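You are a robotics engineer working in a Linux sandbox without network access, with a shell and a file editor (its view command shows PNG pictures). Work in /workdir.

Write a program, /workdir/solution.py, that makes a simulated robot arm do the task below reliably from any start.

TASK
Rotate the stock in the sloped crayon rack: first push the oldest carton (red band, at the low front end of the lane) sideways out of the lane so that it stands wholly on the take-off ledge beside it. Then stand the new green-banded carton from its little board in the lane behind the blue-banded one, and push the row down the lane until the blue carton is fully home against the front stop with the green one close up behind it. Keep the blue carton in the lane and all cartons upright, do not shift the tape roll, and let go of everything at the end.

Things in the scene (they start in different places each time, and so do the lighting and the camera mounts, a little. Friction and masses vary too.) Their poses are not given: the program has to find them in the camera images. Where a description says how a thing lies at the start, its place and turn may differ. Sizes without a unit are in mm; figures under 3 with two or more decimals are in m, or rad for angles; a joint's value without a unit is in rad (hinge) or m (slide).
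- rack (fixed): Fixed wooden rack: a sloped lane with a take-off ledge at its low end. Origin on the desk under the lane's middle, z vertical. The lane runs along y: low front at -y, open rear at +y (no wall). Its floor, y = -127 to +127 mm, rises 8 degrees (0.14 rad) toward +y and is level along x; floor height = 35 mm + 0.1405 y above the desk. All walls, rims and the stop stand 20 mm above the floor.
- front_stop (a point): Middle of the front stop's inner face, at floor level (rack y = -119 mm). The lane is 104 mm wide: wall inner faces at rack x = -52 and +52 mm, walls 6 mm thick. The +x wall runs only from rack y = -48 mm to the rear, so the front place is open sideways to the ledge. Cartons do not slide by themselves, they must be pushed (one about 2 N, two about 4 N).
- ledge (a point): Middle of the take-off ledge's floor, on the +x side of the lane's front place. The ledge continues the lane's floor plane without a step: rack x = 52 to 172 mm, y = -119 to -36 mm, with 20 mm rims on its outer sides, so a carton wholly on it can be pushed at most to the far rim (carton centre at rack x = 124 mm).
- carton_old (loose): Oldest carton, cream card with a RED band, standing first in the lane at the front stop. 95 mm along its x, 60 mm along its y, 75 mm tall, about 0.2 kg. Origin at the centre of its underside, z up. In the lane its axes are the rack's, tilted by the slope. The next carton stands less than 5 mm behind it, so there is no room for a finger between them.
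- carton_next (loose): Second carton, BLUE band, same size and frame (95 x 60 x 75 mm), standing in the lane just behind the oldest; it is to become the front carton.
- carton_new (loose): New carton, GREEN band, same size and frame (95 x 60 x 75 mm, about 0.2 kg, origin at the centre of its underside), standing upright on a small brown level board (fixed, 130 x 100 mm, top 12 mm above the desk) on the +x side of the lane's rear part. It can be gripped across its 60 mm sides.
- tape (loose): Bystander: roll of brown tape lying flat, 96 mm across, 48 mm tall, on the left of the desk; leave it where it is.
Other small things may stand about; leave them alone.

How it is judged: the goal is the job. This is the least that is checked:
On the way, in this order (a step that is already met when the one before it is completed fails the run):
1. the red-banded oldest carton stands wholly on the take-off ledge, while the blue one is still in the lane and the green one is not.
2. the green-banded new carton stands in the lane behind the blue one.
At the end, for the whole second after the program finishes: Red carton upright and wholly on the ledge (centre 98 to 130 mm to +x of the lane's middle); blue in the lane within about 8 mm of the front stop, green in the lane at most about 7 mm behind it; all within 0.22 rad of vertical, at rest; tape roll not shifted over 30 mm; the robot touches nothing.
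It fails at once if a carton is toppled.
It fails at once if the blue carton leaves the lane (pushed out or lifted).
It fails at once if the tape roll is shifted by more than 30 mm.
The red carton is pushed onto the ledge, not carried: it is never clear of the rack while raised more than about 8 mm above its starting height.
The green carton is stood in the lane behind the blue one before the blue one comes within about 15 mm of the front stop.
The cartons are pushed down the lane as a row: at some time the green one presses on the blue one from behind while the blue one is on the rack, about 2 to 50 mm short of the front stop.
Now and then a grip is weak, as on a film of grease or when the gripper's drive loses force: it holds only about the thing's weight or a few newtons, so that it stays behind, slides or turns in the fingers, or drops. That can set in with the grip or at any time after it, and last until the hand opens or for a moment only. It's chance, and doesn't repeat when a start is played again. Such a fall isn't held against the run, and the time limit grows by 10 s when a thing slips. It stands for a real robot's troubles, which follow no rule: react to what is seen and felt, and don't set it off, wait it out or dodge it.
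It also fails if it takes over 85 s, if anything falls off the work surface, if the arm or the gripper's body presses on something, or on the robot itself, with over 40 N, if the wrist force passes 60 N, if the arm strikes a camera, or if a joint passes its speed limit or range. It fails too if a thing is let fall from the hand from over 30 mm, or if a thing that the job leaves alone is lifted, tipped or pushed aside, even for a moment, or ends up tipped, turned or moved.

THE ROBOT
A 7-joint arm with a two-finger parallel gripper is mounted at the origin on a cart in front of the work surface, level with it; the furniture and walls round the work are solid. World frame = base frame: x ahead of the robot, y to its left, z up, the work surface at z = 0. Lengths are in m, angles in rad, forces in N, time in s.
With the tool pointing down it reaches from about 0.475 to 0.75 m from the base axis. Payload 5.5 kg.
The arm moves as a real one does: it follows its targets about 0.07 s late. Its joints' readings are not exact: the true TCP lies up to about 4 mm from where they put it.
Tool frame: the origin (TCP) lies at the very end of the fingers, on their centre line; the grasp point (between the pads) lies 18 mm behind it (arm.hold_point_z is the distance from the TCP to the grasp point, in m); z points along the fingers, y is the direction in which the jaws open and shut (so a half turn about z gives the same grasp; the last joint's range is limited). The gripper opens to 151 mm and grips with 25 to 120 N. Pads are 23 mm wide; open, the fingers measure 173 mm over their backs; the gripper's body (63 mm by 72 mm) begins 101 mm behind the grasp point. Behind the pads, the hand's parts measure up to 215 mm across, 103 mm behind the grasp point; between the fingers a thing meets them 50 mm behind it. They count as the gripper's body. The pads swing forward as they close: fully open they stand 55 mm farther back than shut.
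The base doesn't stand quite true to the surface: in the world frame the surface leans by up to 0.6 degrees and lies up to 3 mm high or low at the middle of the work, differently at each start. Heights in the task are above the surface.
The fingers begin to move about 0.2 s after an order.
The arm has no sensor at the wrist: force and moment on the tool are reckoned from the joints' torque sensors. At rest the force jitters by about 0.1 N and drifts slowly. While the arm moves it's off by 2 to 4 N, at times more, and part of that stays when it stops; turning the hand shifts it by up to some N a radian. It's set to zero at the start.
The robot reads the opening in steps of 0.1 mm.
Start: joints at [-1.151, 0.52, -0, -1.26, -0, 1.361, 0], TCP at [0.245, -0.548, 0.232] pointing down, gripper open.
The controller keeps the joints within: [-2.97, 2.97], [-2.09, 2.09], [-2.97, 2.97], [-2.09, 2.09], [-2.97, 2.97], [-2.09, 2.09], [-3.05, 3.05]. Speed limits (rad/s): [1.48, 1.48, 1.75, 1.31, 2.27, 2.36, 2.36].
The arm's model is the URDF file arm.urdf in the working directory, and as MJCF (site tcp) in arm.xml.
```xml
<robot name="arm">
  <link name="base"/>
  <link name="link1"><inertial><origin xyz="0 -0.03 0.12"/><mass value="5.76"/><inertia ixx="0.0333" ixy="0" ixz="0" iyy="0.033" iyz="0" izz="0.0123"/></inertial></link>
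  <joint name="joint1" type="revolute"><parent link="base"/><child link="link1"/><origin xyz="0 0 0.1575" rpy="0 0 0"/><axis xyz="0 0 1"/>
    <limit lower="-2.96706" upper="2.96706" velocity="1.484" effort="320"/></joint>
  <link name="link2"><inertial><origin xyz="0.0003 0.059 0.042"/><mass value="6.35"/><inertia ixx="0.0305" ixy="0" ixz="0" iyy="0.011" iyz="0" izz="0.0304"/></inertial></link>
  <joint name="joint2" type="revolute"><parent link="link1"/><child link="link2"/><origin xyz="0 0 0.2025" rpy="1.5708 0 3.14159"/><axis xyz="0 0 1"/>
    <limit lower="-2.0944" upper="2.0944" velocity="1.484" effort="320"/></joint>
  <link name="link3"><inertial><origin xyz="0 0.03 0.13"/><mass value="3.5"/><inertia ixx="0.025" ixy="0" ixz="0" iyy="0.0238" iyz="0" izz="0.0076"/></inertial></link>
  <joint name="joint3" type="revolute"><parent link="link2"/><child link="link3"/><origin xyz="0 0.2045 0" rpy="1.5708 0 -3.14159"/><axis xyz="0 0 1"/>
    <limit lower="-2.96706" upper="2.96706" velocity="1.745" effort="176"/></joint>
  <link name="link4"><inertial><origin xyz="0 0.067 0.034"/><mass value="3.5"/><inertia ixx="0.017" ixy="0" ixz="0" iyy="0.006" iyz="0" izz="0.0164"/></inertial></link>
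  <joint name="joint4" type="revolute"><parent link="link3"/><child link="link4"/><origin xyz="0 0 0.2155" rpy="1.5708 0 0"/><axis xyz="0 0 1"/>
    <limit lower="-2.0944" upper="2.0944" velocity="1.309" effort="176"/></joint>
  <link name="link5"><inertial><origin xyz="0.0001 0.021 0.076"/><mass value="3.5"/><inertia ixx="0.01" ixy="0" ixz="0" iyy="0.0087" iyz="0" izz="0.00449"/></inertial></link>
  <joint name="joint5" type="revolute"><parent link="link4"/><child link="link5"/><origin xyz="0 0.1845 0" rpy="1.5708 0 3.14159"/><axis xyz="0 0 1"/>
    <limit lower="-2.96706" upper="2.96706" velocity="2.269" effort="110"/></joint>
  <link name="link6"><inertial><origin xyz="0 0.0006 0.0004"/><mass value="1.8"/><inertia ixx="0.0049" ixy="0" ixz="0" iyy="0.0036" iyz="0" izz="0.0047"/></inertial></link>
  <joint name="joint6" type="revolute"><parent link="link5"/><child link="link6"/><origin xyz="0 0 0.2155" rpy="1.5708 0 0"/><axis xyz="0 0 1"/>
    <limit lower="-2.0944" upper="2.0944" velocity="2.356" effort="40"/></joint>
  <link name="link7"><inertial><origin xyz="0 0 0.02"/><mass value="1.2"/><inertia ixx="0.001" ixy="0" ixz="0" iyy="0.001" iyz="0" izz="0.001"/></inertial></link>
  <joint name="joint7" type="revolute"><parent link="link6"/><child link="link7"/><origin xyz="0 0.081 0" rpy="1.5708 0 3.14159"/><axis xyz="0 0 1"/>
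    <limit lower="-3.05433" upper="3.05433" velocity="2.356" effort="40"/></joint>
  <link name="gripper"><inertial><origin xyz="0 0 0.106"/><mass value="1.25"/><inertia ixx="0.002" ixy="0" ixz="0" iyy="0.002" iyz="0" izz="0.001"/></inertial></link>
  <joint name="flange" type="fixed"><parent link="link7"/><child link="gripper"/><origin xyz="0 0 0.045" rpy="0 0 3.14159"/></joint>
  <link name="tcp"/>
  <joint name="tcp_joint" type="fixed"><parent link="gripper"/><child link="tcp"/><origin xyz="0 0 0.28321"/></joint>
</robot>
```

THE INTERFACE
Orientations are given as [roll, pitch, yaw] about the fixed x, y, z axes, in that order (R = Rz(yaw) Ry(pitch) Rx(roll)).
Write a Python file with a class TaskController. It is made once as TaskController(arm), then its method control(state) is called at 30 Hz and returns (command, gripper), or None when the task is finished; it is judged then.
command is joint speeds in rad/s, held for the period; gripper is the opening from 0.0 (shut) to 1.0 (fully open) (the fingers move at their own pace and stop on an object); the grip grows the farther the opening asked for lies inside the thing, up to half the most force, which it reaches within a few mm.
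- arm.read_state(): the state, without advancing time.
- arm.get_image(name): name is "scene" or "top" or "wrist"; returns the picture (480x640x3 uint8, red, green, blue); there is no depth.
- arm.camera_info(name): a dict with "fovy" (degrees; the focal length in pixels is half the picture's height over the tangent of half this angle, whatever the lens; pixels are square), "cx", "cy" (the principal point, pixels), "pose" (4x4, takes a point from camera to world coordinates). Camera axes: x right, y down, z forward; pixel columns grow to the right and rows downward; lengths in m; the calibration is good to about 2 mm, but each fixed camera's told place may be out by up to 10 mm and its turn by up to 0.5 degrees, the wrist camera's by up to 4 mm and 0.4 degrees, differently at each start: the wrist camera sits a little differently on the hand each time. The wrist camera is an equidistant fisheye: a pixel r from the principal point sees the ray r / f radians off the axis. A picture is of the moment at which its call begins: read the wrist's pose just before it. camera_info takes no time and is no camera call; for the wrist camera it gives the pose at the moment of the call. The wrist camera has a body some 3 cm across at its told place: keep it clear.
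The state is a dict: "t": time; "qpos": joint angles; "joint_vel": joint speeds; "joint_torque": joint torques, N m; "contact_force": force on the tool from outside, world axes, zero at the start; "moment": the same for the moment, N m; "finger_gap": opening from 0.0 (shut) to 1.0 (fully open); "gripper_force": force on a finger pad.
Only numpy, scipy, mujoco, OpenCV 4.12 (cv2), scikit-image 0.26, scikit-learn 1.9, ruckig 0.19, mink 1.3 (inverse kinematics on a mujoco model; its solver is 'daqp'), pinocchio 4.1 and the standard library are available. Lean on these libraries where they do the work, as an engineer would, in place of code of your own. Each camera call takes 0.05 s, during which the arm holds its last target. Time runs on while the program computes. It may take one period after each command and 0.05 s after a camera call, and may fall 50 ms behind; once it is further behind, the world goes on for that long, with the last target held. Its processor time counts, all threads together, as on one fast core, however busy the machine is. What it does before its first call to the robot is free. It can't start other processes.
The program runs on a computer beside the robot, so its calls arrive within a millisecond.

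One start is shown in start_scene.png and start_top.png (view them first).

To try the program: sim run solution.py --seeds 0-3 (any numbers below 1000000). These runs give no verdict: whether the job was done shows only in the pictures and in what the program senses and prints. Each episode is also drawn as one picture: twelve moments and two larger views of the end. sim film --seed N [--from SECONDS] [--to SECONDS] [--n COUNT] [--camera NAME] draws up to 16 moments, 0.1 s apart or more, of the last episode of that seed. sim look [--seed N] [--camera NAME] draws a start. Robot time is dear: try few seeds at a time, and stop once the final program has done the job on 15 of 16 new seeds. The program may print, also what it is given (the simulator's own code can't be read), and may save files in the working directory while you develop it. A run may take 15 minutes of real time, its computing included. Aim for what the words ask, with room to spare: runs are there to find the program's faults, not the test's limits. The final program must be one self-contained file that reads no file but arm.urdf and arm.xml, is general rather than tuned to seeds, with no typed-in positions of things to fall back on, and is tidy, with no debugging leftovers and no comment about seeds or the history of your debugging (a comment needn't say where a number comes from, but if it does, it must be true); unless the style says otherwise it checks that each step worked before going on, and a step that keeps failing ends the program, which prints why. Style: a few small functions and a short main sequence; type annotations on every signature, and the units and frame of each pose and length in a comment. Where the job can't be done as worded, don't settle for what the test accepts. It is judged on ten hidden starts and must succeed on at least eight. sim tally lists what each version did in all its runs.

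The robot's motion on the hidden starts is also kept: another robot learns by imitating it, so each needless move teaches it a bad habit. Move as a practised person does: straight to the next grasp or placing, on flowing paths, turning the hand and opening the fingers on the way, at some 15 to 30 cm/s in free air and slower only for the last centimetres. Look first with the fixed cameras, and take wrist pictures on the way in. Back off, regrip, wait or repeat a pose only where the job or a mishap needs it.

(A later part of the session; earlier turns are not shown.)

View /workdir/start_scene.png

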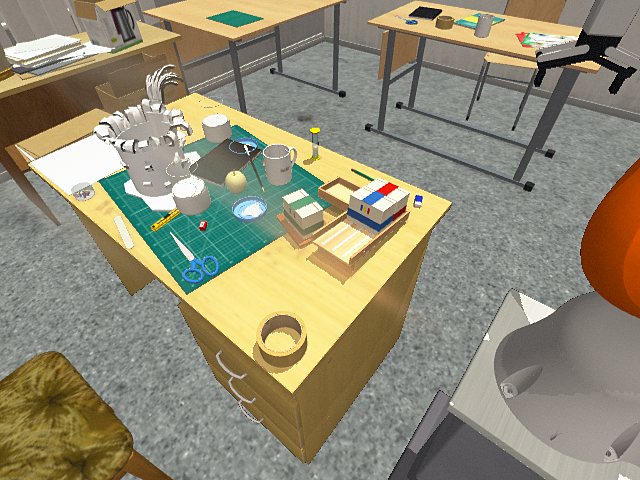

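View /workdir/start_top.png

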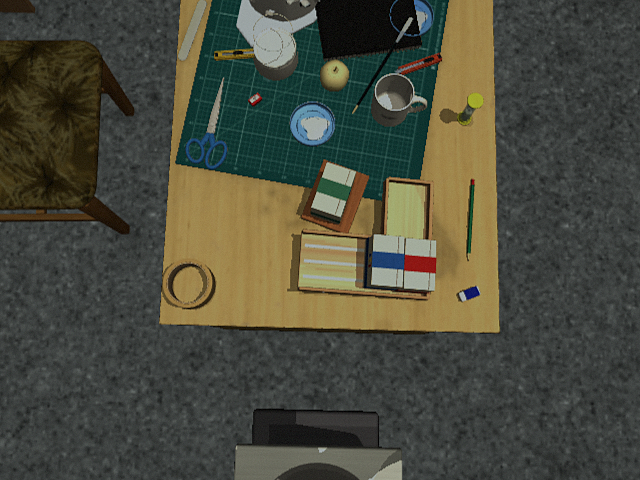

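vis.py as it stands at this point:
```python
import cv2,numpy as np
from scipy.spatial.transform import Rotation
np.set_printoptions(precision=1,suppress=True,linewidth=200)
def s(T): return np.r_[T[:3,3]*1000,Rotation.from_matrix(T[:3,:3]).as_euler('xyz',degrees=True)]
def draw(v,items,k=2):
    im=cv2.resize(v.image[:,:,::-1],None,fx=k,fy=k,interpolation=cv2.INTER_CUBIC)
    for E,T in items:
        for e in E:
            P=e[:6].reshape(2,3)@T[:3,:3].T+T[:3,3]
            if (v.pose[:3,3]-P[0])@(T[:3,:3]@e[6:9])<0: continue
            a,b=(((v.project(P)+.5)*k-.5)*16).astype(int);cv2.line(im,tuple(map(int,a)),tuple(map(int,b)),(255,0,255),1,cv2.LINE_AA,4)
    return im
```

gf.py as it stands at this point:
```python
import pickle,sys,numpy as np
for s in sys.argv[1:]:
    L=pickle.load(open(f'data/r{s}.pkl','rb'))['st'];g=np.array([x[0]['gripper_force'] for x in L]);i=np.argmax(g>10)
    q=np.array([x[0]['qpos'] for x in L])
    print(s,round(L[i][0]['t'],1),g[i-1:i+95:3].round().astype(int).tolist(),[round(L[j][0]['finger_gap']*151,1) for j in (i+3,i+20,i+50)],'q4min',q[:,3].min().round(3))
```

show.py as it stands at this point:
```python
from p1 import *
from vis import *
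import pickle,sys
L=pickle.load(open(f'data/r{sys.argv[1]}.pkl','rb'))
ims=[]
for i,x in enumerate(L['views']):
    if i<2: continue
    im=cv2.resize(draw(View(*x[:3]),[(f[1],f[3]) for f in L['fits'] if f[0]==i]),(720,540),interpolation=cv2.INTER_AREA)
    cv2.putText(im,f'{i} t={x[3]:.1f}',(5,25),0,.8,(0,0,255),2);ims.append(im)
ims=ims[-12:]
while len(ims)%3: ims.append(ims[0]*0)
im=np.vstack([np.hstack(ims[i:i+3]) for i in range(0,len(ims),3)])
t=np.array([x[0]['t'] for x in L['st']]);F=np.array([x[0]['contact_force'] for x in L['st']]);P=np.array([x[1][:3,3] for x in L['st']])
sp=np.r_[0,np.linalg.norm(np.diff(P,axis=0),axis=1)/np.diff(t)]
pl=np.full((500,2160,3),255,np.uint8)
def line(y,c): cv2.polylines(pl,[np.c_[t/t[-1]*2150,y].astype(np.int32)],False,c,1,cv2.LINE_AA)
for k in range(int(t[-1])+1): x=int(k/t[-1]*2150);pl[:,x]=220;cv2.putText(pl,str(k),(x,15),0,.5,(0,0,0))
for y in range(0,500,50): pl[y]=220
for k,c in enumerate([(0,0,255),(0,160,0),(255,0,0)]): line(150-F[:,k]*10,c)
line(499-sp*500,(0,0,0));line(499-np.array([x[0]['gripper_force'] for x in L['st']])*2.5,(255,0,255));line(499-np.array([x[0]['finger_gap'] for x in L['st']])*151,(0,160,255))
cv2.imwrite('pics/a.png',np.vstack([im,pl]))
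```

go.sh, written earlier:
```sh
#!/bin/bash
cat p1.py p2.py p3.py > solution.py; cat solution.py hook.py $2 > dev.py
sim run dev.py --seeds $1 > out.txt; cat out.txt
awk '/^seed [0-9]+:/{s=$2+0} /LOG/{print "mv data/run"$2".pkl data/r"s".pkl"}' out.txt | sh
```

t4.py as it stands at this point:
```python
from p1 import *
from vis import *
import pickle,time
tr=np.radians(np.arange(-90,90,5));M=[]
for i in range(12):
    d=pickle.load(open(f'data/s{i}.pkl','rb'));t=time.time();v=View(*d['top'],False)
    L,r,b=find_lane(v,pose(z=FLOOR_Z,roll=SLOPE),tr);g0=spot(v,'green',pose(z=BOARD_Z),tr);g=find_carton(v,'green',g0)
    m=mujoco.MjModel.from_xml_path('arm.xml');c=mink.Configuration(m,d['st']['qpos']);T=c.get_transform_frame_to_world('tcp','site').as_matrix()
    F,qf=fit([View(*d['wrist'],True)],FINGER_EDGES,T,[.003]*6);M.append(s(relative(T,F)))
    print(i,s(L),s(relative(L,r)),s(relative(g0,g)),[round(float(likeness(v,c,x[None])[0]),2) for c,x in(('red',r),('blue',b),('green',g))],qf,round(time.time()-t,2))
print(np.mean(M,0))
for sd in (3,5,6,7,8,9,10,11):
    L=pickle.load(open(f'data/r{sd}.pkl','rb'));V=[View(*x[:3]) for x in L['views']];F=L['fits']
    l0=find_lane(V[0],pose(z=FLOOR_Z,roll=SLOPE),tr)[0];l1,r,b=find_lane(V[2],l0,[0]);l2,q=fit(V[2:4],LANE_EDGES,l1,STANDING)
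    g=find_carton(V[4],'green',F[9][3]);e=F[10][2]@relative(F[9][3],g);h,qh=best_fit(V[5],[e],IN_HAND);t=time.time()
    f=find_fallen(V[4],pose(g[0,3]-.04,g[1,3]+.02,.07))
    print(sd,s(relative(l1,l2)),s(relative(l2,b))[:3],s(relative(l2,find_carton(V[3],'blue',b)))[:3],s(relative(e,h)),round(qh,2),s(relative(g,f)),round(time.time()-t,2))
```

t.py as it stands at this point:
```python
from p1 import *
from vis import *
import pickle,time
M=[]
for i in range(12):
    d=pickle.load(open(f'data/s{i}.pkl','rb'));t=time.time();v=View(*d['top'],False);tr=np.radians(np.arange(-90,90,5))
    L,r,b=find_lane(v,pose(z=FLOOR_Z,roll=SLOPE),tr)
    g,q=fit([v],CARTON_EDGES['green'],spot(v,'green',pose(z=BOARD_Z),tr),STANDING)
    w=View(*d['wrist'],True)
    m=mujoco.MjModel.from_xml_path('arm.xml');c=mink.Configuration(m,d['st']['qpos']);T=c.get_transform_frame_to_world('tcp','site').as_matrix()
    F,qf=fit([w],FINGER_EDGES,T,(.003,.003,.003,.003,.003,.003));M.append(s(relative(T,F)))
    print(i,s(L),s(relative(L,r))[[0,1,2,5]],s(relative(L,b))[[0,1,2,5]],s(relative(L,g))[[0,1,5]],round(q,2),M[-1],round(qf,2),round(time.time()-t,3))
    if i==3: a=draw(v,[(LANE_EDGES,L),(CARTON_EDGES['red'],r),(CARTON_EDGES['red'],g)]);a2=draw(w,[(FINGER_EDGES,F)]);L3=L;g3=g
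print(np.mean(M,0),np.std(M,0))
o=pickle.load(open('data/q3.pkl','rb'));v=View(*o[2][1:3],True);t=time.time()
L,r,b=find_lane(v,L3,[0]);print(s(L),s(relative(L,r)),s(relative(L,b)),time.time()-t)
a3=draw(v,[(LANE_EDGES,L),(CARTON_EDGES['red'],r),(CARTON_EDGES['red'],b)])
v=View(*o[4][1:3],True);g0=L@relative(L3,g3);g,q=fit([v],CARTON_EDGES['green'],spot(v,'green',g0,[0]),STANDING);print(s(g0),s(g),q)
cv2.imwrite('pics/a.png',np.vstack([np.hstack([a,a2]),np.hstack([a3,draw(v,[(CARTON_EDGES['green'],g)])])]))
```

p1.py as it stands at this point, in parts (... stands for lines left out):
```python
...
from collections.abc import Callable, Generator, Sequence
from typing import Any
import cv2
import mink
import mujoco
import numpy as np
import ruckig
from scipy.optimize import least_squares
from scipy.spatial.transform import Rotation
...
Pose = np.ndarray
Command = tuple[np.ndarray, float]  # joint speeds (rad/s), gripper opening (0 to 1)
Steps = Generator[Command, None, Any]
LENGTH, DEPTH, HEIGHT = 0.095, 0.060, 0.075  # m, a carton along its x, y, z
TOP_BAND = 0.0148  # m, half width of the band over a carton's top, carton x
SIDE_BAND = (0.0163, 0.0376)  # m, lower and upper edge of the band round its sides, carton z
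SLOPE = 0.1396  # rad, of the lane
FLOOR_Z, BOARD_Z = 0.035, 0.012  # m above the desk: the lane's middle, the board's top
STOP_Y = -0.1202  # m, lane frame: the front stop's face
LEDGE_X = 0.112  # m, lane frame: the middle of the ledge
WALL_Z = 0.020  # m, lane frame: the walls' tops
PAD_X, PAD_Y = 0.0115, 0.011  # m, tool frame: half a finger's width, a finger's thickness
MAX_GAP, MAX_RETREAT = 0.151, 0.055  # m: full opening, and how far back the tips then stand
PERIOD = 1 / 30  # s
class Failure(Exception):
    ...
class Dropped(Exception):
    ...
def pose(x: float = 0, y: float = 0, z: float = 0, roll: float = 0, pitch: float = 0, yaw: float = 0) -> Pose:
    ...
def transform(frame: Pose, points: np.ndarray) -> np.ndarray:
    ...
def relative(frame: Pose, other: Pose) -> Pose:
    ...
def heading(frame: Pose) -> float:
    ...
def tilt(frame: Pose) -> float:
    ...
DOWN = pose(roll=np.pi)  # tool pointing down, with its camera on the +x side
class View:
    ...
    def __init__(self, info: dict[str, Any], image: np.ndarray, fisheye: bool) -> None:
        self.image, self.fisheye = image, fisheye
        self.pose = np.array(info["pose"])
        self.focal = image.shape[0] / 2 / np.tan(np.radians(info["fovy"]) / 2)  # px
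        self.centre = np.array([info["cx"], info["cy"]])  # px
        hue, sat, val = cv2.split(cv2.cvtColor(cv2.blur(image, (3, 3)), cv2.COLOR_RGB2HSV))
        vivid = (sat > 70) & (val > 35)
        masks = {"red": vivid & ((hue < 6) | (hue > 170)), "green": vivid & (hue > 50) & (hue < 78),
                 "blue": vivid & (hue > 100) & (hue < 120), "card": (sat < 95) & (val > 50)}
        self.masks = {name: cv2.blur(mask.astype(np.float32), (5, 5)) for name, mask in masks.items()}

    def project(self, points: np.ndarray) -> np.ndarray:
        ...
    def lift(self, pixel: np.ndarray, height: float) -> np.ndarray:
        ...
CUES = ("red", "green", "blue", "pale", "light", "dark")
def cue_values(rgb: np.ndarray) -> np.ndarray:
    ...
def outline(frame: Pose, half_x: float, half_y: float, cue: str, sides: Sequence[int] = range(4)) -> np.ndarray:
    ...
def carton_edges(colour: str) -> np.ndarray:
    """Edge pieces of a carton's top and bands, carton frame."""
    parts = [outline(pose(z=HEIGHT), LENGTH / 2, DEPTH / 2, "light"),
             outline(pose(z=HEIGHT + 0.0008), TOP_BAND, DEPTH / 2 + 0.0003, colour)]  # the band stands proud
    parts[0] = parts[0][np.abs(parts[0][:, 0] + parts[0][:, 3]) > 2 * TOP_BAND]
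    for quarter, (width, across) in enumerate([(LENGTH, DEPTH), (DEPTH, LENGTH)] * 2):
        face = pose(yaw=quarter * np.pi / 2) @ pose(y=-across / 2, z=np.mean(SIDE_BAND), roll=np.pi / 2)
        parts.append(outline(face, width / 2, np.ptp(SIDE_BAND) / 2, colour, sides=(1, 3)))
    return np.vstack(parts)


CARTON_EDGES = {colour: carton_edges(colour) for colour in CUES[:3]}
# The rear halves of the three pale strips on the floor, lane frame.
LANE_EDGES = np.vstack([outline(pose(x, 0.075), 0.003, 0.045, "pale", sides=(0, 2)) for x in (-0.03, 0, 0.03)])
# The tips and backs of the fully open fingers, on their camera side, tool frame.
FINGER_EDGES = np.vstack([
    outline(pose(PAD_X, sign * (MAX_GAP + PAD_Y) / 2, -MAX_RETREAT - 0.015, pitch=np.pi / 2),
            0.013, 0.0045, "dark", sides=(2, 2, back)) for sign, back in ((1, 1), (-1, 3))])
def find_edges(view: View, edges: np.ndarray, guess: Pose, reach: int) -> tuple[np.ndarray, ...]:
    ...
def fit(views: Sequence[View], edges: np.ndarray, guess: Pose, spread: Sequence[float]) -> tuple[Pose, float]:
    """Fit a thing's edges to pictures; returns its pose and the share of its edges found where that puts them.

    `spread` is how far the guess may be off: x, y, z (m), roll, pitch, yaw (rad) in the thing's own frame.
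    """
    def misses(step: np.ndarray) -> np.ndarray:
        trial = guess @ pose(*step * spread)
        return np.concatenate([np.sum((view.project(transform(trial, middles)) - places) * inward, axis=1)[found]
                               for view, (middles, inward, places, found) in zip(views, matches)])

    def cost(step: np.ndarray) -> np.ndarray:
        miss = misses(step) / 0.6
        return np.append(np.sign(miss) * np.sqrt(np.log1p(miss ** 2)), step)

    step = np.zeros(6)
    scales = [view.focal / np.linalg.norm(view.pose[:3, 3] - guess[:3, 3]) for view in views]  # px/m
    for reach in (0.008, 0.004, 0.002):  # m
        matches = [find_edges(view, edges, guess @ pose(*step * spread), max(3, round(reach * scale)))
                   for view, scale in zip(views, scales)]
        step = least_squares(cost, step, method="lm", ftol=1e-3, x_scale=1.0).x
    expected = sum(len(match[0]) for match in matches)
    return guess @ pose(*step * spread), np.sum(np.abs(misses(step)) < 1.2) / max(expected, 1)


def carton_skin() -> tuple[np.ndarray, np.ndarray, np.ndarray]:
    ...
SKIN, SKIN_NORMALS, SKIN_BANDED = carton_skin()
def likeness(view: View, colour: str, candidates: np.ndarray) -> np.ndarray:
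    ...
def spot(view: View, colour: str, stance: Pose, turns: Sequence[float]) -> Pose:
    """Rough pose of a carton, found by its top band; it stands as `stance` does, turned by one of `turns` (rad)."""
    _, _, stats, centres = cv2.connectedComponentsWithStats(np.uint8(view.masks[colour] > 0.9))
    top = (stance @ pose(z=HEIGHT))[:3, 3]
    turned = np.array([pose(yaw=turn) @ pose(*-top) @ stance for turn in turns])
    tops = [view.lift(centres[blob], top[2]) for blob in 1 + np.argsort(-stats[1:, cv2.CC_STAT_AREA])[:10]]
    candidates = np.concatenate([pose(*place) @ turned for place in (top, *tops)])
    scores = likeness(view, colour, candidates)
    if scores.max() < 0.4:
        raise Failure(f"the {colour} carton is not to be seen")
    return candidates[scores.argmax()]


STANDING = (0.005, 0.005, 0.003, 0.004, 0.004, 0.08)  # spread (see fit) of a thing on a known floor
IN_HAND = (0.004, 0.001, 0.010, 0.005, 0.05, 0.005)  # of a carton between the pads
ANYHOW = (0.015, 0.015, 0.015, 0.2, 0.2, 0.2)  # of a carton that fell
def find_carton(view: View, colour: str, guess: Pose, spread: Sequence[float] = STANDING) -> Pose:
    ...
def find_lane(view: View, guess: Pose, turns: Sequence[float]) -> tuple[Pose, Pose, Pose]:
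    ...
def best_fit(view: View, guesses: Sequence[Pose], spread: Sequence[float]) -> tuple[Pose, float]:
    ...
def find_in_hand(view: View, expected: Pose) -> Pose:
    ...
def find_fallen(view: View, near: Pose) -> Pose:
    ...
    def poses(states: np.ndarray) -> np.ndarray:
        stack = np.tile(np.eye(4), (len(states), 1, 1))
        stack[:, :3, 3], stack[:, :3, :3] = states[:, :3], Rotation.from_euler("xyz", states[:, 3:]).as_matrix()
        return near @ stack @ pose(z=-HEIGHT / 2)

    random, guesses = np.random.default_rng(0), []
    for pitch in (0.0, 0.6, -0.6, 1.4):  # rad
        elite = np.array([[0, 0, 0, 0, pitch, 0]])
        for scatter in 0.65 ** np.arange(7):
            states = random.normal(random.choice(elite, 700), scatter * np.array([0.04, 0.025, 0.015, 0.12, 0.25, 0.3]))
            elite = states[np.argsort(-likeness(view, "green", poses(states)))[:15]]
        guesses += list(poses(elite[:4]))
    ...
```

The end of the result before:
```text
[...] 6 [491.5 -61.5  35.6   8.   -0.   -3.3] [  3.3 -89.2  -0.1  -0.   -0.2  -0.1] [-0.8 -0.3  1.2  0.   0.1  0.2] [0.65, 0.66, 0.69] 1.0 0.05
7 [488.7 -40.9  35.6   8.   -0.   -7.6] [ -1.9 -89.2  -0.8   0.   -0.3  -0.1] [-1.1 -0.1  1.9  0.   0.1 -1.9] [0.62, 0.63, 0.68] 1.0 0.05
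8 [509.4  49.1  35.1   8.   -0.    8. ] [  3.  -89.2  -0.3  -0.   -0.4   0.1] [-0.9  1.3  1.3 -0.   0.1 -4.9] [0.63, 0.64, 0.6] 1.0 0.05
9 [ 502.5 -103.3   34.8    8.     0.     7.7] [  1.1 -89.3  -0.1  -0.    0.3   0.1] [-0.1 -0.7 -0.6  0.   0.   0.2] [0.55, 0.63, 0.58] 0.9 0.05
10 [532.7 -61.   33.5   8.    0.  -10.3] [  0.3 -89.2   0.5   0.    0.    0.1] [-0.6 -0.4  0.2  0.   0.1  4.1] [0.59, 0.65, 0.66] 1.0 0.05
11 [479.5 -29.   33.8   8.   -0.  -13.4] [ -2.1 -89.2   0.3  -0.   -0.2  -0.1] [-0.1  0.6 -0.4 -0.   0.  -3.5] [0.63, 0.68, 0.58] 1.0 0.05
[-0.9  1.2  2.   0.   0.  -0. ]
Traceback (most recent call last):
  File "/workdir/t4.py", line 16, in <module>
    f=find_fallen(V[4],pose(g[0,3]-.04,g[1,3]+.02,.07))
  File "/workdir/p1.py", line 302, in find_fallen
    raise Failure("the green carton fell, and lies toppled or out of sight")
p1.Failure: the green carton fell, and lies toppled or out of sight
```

```bash
cd /workdir; sed -i 's/0.013, 0.0045, "dark"/0.013, 0.004, "dark"/; s/scores.max() < 0.4:/scores.max() < 0.25:/' p1.py
cat > t5.py <<'E'
import p1
from p1 import *
from vis import *
import pickle,time
bf=p1.best_fit;R=[]
def b(v,g,sp):
    r=bf(v,g,sp);R.append((g,r));return r
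p1.best_fit=b;ims=[]
for sd in (3,5,6,7,8,9,10,11):
  L=pickle.load(open(f'data/r{sd}.pkl','rb'));V=[View(*x[:3]) for x in L['views']];F=L['fits'];g=find_carton(V[4],'green',F[9][3])
  for k in (3,4):
    t=time.time()
    try: find_fallen(V[k],pose(g[0,3]-.04,g[1,3]+.02,.07))
    except Failure: pass
    print(sd,k,s(relative(g,R[-1][1][0])),round(R[-1][1][1],2),likeness(V[k],'green',np.array([g,*R[-2][0][::4]]))*100,round(time.time()-t,2))
    if sd==3: print(np.array([s(relative(g,x)) for x in R[-2][0][::4]]))
  ims.append(np.dstack([V[4].masks['card'],V[4].masks['green'],V[4].masks['card']])*255)
cv2.imwrite('pics/a.png',np.vstack([np.hstack(ims[:3]),np.hstack(ims[5:8])]))
E
python3 t5.py
```

View /workdir/pics/a.png

```text
3 3 [ 0.5  1.   1.2  0.1 -0.3  0. ] 1.0 [86.4 93.6 94.2 95.5 51.4] 0.63
[[ 12.   15.8 -28.1  -4.   -4.3  -1.9]
 [ -0.7   1.2   4.1   2.7  -0.6  -1.2]
 [ -0.5   8.7  -9.6   1.8  -0.6  -1.1]
 [-23.9  28.7   0.8  -8.2  87.5   6.6]]
3 4 [ 29.1   2.9  84.7   0.3 -67.3  -0.4] 0.83 [ 90.  100.  100.   96.5 100. ] 0.66
[[ -37.2   -1.1  -25.4   -2.4   21.4    0. ]
 [ -50.8   -9.4  -59.3   -2.3   20.3    0.4]
 [  18.3    3.6   26.6    5.1  -76.6   -5.2]
 [ -42.4    0.3   56.   179.    63.5 -179.3]]
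5 3 [-0.   1.   1.6  0.5  0.3 -0.1] 0.98 [77.  89.1 87.7 88.3 57.1] 0.65
5 4 [ -17.6    3.3  104.3 -176.3   72.9 -176. ] 1.0 [ 89.3 100.  100.  100.  100. ] 0.6
6 3 [-1.3  1.3  1.3  0.3  0.7 -0. ] 1.0 [77.8 88.8 89.2 88.8 55.6] 0.54
6 4 [-0.2 -0.3 -0.2 -0.3  0.1  0. ] 1.0 [ 88.4 100.  100.  100.  100. ] 0.63
7 3 [-0.4  1.9  0.7  0.2 -0.1 -0.1] 1.0 [79.2 93.1 90.7 92.2 51.3] 0.62
7 4 [-1.  -0.  -0.6  0.   0.6 -0. ] 1.0 [ 89.3 100.  100.  100.  100. ] 0.57
8 3 [-1.   0.6  0.5 -0.4  0.1 -0.2] 1.0 [84.3 90.6 90.2 90.9 53.1] 0.44
8 4 [-0.9 -0.1 -0.4 -0.1  0.6 -0. ] 0.98 [ 93.9 100.  100.  100.   98.7] 0.46
9 3 [-0.8  0.6  1.4 -0.1  0.5 -0.2] 0.82 [50.7 79.2 78.5 79.3 56.5] 0.46
9 4 [ 0.1  0.4  0.1  0.3 -0.1 -0. ] 1.0 [ 87.5 100.  100.  100.  100. ] 0.45
10 3 [-1.2  1.4  1.2  0.5  0.7  0.1] 0.92 [81.1 90.1 83.1 88.7 54.5] 0.47
10 4 [-1.4  0.4 -0.8  0.3  0.9 -0.1] 1.0 [ 87.9 100.  100.   95.2 100. ] 0.48
11 3 [-0.9  0.  -0.6 -0.9 -0.6 -0.3] 0.97 [90.6 94.  92.7 93.4 50.7] 0.49
11 4 [ 0.3 -0.9  0.1 -0.7 -0.2  0.1] 0.98 [ 87.2 100.  100.   95.9 100. ] 0.52
[ WARN:0@9.336] global loadsave.cpp:1063 imwrite_ Unsupported depth image for selected encoder is fallbacked to CV_8U.
```

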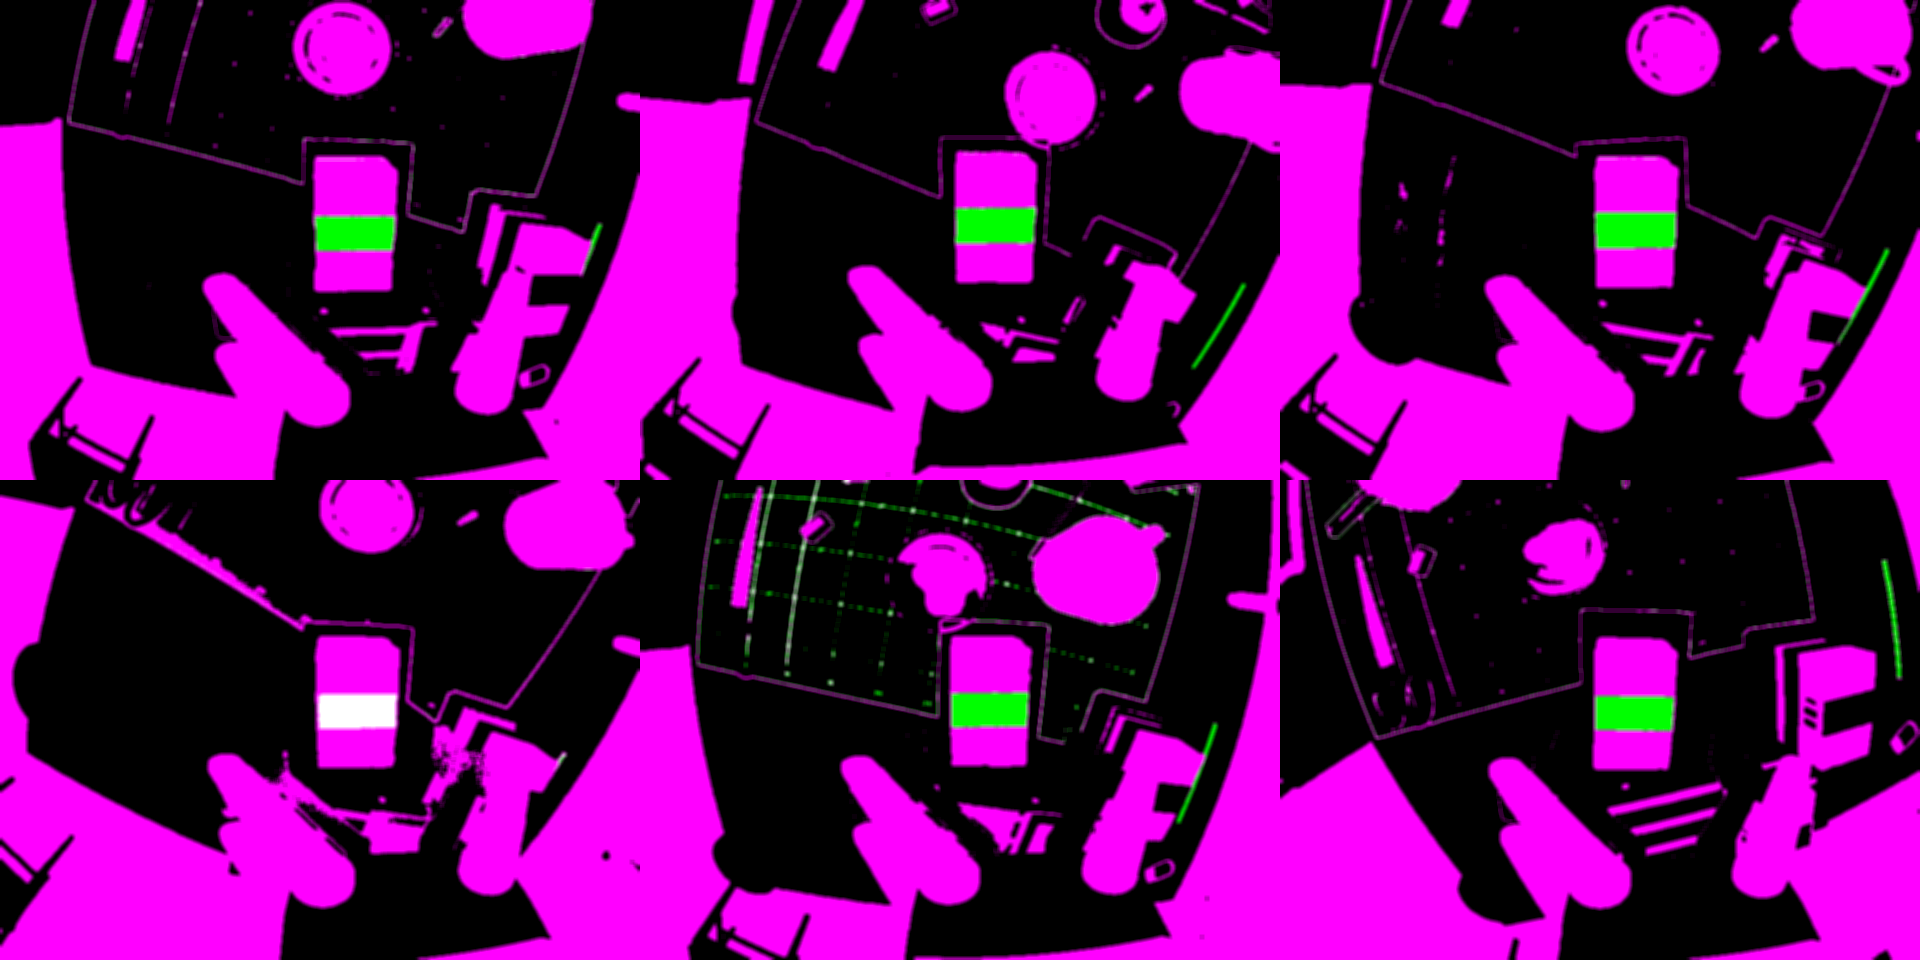

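```bash
cd /workdir; python3 - <<'E'
s=open('p1.py').read()
def rep(a,b):
    global s
    assert a in s,a
    s=s.replace(a,b)
rep('(sat > 70)','(sat > 50)')
rep('max(expected, 1)','max(expected, len(edges) / 3)')
rep('''            elite = states[np.argsort(-likeness(view, "green", poses(states)))[:15]]
''','''            candidates = poses(states)
            size = 1 / np.linalg.norm((candidates @ pose(z=HEIGHT / 2) - view.pose)[:, :3, 3], axis=1)  # apparent
            elite = states[np.argsort(-size * likeness(view, "green", candidates))[:15]]
''')
open('p1.py','w').write(s)
E
python3 t5.py 2>&1 | cut -c1-110; python3 t4.py | tail -9
```

```text
[ WARN:0@9.082] global loadsave.cpp:1063 imwrite_ Unsupported depth image for selected encoder is fallbacked t
3 3 [ 0.5  1.   1.2  0.1 -0.3  0. ] 1.0 [88.3 94.3 93.8 94.6 52.8] 0.57
[[  1.1  -1.5  10.4   4.6  -1.4  -0.9]
 [  1.2  -2.1  10.4   4.3  -1.5  -1.3]
 [ -2.5  -0.3   7.7   3.2   2.6   1.8]
 [-19.2  20.9   4.9  11.3  79.5  27. ]]
3 4 [-0.3  0.8 -0.1  0.6  0.2 -0.1] 0.86 [ 93.4 100.   98.9  93.   99.5] 0.58
[[  -9.7   -9.2    4.7   -5.9    9.5    0.8]
 [  -5.    -4.5   13.8   -3.5    8.2    0.8]
 [  35.2    3.4   53.9   16.3  -85.2  -16.1]
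 [ -26.7    3.1   63.5 -177.4   78.7 -178.8]]
5 3 [-0.   1.   1.6  0.5  0.3 -0.1] 0.98 [79.2 87.7 84.4 89.1 56.1] 0.52
5 4 [-1.2  0.8 -0.6  0.7  0.8 -0.1] 0.98 [ 92.3 100.   99.1  94.   99.6] 0.52
6 3 [-1.4  1.3  1.3  0.3  0.8 -0. ] 1.0 [81.1 90.  88.6 90.  53.6] 0.47
6 4 [-0.2 -0.4 -0.2 -0.3  0.1  0. ] 1.0 [ 91.9  99.8 100.   96.2  99.9] 0.52
7 3 [-0.4  1.9  0.7  0.2 -0.1 -0.1] 1.0 [81.8 90.2 91.4 90.7 49.3] 0.55
7 4 [-1.  -0.  -0.6  0.   0.6 -0. ] 1.0 [ 92.5 100.   98.8  97.8  99.9] 0.52
8 3 [-1.   0.6  0.5 -0.4  0.1 -0.2] 1.0 [85.6 85.6 89.6 90.9 50.5] 0.56
8 4 [-0.9 -0.1 -0.4 -0.1  0.6 -0. ] 0.98 [ 93.9 100.  100.  100.   99.5] 0.55
9 3 [-0.8  0.6  1.4 -0.1  0.5 -0.2] 0.81 [60.4 85.1 84.9 78.2 62.4] 0.54
9 4 [ 0.2  0.4  0.1  0.3 -0.1 -0. ] 1.0 [ 87.5 100.   99.7 100.  100. ] 0.48
10 3 [-1.2  1.4  1.2  0.5  0.7  0.1] 0.92 [83.2 88.6 92.7 90.4 54.6] 0.51
10 4 [-1.4  0.4 -0.8  0.3  0.9 -0.1] 1.0 [ 91.2 100.  100.   93.5  99.5] 0.53
11 3 [-0.9  0.  -0.6 -0.9 -0.6 -0.3] 0.97 [90.6 90.7 89.8 92.7 49.3] 0.49
11 4 [ 0.3 -0.9  0.1 -0.7 -0.2  0.1] 0.98 [91.7 97.  99.4 92.8 97.6] 0.53
[-0.4  1.1  1.1  0.   0.  -0. ]
3 [ 0.2 -0.   0.8  0.1 -0.   0.1] [ -2.7 -27.2  -4.4] [ -1.8 -29.2  -1.2] [ 0.9  0.6 -0.   0.  -0.1 -0.1] 0.77 [-0.3  0.8 -0.1  0.6  0.2 -0.1] 0.51
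5 [ 0.3 -0.   0.9  0.   0.1  0.2] [ -2.6 -27.4  -4.3] [ -2.3 -28.5  -1.5] [-1.3  0.1 -0.6  0.   1.1 -0.1] 0.69 [-1.2  0.8 -0.6  0.7  0.8 -0.1] 0.53
6 [ 0.1 -0.   0.6  0.   0.2  0. ] [ -0.1 -27.5  -3.4] [  0.1 -29.5  -0.5] [ 0.   0.4 -0.2  0.   0.4 -0.1] 0.81 [-0.2 -0.4 -0.2 -0.3  0.1  0. ] 0.53
7 [ 0.3 -0.   0.4  0.1  0.2  0.1] [  2.  -27.6  -3.8] [  3.1 -29.5  -0.3] [ 1.   0.6  0.1  0.  -0.   0.1] 0.81 [-1.  -0.  -0.6  0.   0.6 -0. ] 0.5
8 [-0.  -0.   0.3 -0.   0.2 -0.1] [  0.2 -27.4  -3.3] [  0.2 -29.2  -0.2] [ 0.4  0.1  0.8 -0.   0.3 -0. ] 0.79 [-0.9 -0.1 -0.4 -0.1  0.6 -0. ] 0.52
9 [ 0.   0.   0.8 -0.   0.  -0. ] [  2.9 -27.5  -4. ] [  3.3 -29.8  -0.9] [-1.9  0.1 -1.5  0.1  0.8 -0.1] 0.71 [ 0.2  0.4  0.1  0.3 -0.1 -0. ] 0.54
10 [ 0.2 -0.   0.5  0.   0.2  0.1] [  2.7 -27.3  -4. ] [  2.9 -29.1  -1.1] [-0.   0.2 -0.4  0.   0.4  0.1] 0.79 [-1.4  0.4 -0.8  0.3  0.9 -0.1] 0.55
11 [-0.1  0.  -0.1 -0.1  0.2 -0.1] [ -1.7 -27.5  -2. ] [ -1.2 -29.9   0.9] [ 0.3  0.5 -0.1 -0.   0.2 -0. ] 0.88 [ 0.3 -0.9  0.1 -0.7 -0.2  0.1] 0.5
```

```bash
cd /workdir; ./go.sh 12-17 | grep -v drawn; python3 gf.py 12 13 14 15 16 17; python3 show.py 12
```

View /workdir/pics/a.png

```text
seed 12: ran (12.05 s)
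  peaks (forces smoothed over 0.04 s; joint_speed as a share of its limit): {'wrist_N': 34.17, 'joint_speed': 0.76}
  printed:
      inhand [ 1.7  0.   1.4 -0.  -0.5 -0.1]
      inhand [ 1.6  0.1  1.  -0.  -0.5 -0.1]
    Stopped: the hand ran into something.
    LOG 26561 supports [1.0, 0.95, 1.0, 0.93, 1.0, 1.0, 1.0, 1.0, 1.0, 1.0, 1.0, 0.8, 1.0, 0.77, 0.83]
seed 13: ran (16.18 s)
  peaks (forces smoothed over 0.04 s; joint_speed as a share of its limit): {'wrist_N': 30.58, 'joint_speed': 0.73}
  printed:
      inhand [ 0.1 -0.2 -0.4  0.1  0.  -0. ]
      inhand [ 0.1 -0.2 -0.6  0.   0.   0.1]
      inhand [ 0.  -0.5  0.3  0.1  0.2 -0. ]
      inlane True [ 0.  63.5 -1.5  0.1  0.2 -0. ]
      inlane True [ -1.7 -91.7   0.   -0.1   0.1  -0. ]
      inlane True [  1.2 -31.9  -0.7  -0.1   0.1   0. ]
    Done: red on the ledge, blue at the front stop, green behind it.
    LOG 6758 supports [1.0, 1.0, 1.0, 0.94, 1.0, 1.0, 0.98, 1.0, 1.0, 1.0, 1.0, 0.81, 1.0, 0.83, 0.85, 0.91, 0.58, 0.69]
seed 14: ran (16.13 s, 0.05 s of it while the program computed)
  peaks (forces smoothed over 0.04 s; joint_speed as a share of its limit): {'wrist_N': 27.78, 'joint_speed': 0.72}
  printed:
      inhand [ 0.5 -0.2  0.1  0.  -0.1  0. ]
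      inhand [ 0.7 -0.3  0.3  0.  -0.2 -0.2]
      inhand [ 0.5 -0.3  0.6  0.1 -0.1 -0.1]
      inlane True [ 0.5 63.1 -2.8  0.1 -0.2 -0.1]
      inlane True [  1.1 -93.3  -2.2  -0.1  -0.   -0.1]
      inlane True [  0.7 -32.5  -2.5   0.   -0.   -0.2]
    Done: red on the ledge, blue at the front stop, green behind it.
    LOG 21376 supports [0.68, 0.87, 1.0, 1.0, 0.9, 0.86, 0.95, 0.98, 0.9, 0.99, 0.99, 0.8, 1.0, 0.83, 0.79, 0.88, 0.58, 0.45]
seed 15: ran (16.22 s)
  peaks (forces smoothed over 0.04 s; joint_speed as a share of its limit): {'wrist_N': 28.75, 'joint_speed': 0.79}
  printed:
      inhand [ 0.3  0.  -0.1  0.1 -0.   0. ]
      inhand [ 0.6 -0.   0.2  0.1 -0.1  0.1]
      inhand [-0.4 -0.2 -0.   0.1  0.5  0.1]
      inlane True [-0.3 63.1 -1.4  0.1  0.5  0.1]
      inlane True [  0.8 -92.7  -1.    0.1   0.1  -0.2]
      inlane True [  1.6 -32.1  -0.4   0.2   0.   -0.4]
    Done: red on the ledge, blue at the front stop, green behind it.
    LOG 24574 supports [1.0, 1.0, 1.0, 0.81, 1.0, 1.0, 1.0, 1.0, 1.0, 1.0, 1.0, 0.7, 1.0, 0.79, 0.73, 0.83, 0.58, 0.69]
seed 16: ran (16.05 s)
  peaks (forces smoothed over 0.04 s; joint_speed as a share of its limit): {'wrist_N': 26.5, 'joint_speed': 0.69}
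  printed:
      inhand [ 0.3 -0.1 -0.3 -0.   0.2 -0.1]
      inhand [ 0.7 -0.1  0.1  0.   0.1 -0.2]
      inhand [-0.7 -0.3 -0.3  0.1  0.8 -0.1]
      inlane True [-0.7 63.1 -2.1  0.1  0.8 -0.1]
      inlane True [  3.6 -92.5   0.6  -0.1   0.1  -0.1]
      inlane True [  1.5 -32.2  -0.1  -0.1   0.1  -0.1]
    Done: red on the ledge, blue at the front stop, green behind it.
    LOG 57656 supports [0.69, 1.0, 1.0, 1.0, 1.0, 1.0, 1.0, 1.0, 1.0, 1.0, 1.0, 0.78, 0.95, 0.71, 0.75, 0.78, 0.58, 0.53]
seed 17: ran (16.1 s, 0.05 s of it while the program computed)
  peaks (forces smoothed over 0.04 s; joint_speed as a share of its limit): {'wrist_N': 27.63, 'joint_speed': 0.71}
  printed:
      inhand [ 0.1 -0.1  0.1  0.1  0.2 -0. ]
      inhand [ 0.2 -0.  -0.2  0.1  0.   0. ]
      inhand [-0.5 -0.4 -0.2  0.2  0.5  0.1]
      inlane True [-0.5 63.5 -2.4  0.2  0.5  0.1]
      inlane True [  1.  -92.1  -1.9   0.    0.    0. ]
      inlane True [  0.9 -31.4  -1.5   0.1  -0.   -0.2]
    Done: red on the ledge, blue at the front stop, green behind it.
    LOG 45604 supports [0.76, 1.0, 1.0, 0.98, 1.0, 1.0, 1.0, 1.0, 1.0, 1.0, 1.0, 0.8, 0.93, 0.86, 0.81, 0.9, 0.58, 0.68]
6 run
12 7.8 [0, 65, 64, 64, 64, 64, 64, 64, 64, 64, 64, 64, 64, 64, 64, 64, 64, 64, 64, 64, 64, 64, 64, 64, 64, 64, 64, 64, 67] [59.0, 59.0, 59.0] q4min -2.032
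13 7.8 [0, 65, 64, 64, 64, 64, 64, 64, 64, 64, 64, 64, 64, 64, 64, 64, 64, 64, 64, 64, 64, 64, 64, 64, 64, 64, 64, 66, 67, 67, 0, 0] [59.0, 59.0, 59.0] q4min -1.968
14 7.5 [0, 65, 64, 64, 64, 64, 64, 64, 64, 64, 64, 64, 64, 64, 64, 64, 64, 64, 64, 64, 64, 64, 64, 64, 64, 64, 64, 64, 65, 66, 66, 0] [59.0, 59.0, 59.0] q4min -1.859
15 7.8 [1, 64, 64, 64, 64, 64, 64, 64, 64, 64, 64, 64, 64, 64, 64, 64, 64, 64, 64, 64, 64, 64, 64, 64, 64, 64, 64, 66, 66, 0, 0, 0] [59.0, 59.0, 59.0] q4min -2.026
16 7.5 [0, 65, 64, 64, 64, 64, 64, 64, 64, 64, 64, 64, 64, 64, 64, 64, 64, 64, 64, 64, 64, 64, 64, 64, 64, 64, 64, 64, 67, 67, 0, 0] [59.0, 59.0, 59.0] q4min -1.943
17 7.6 [0, 64, 64, 64, 64, 64, 64, 64, 64, 64, 64, 64, 64, 64, 64, 64, 64, 64, 64, 64, 64, 64, 64, 64, 64, 64, 64, 64, 66, 66, 0, 0] [59.0, 59.0, 59.0] q4min -1.846
```

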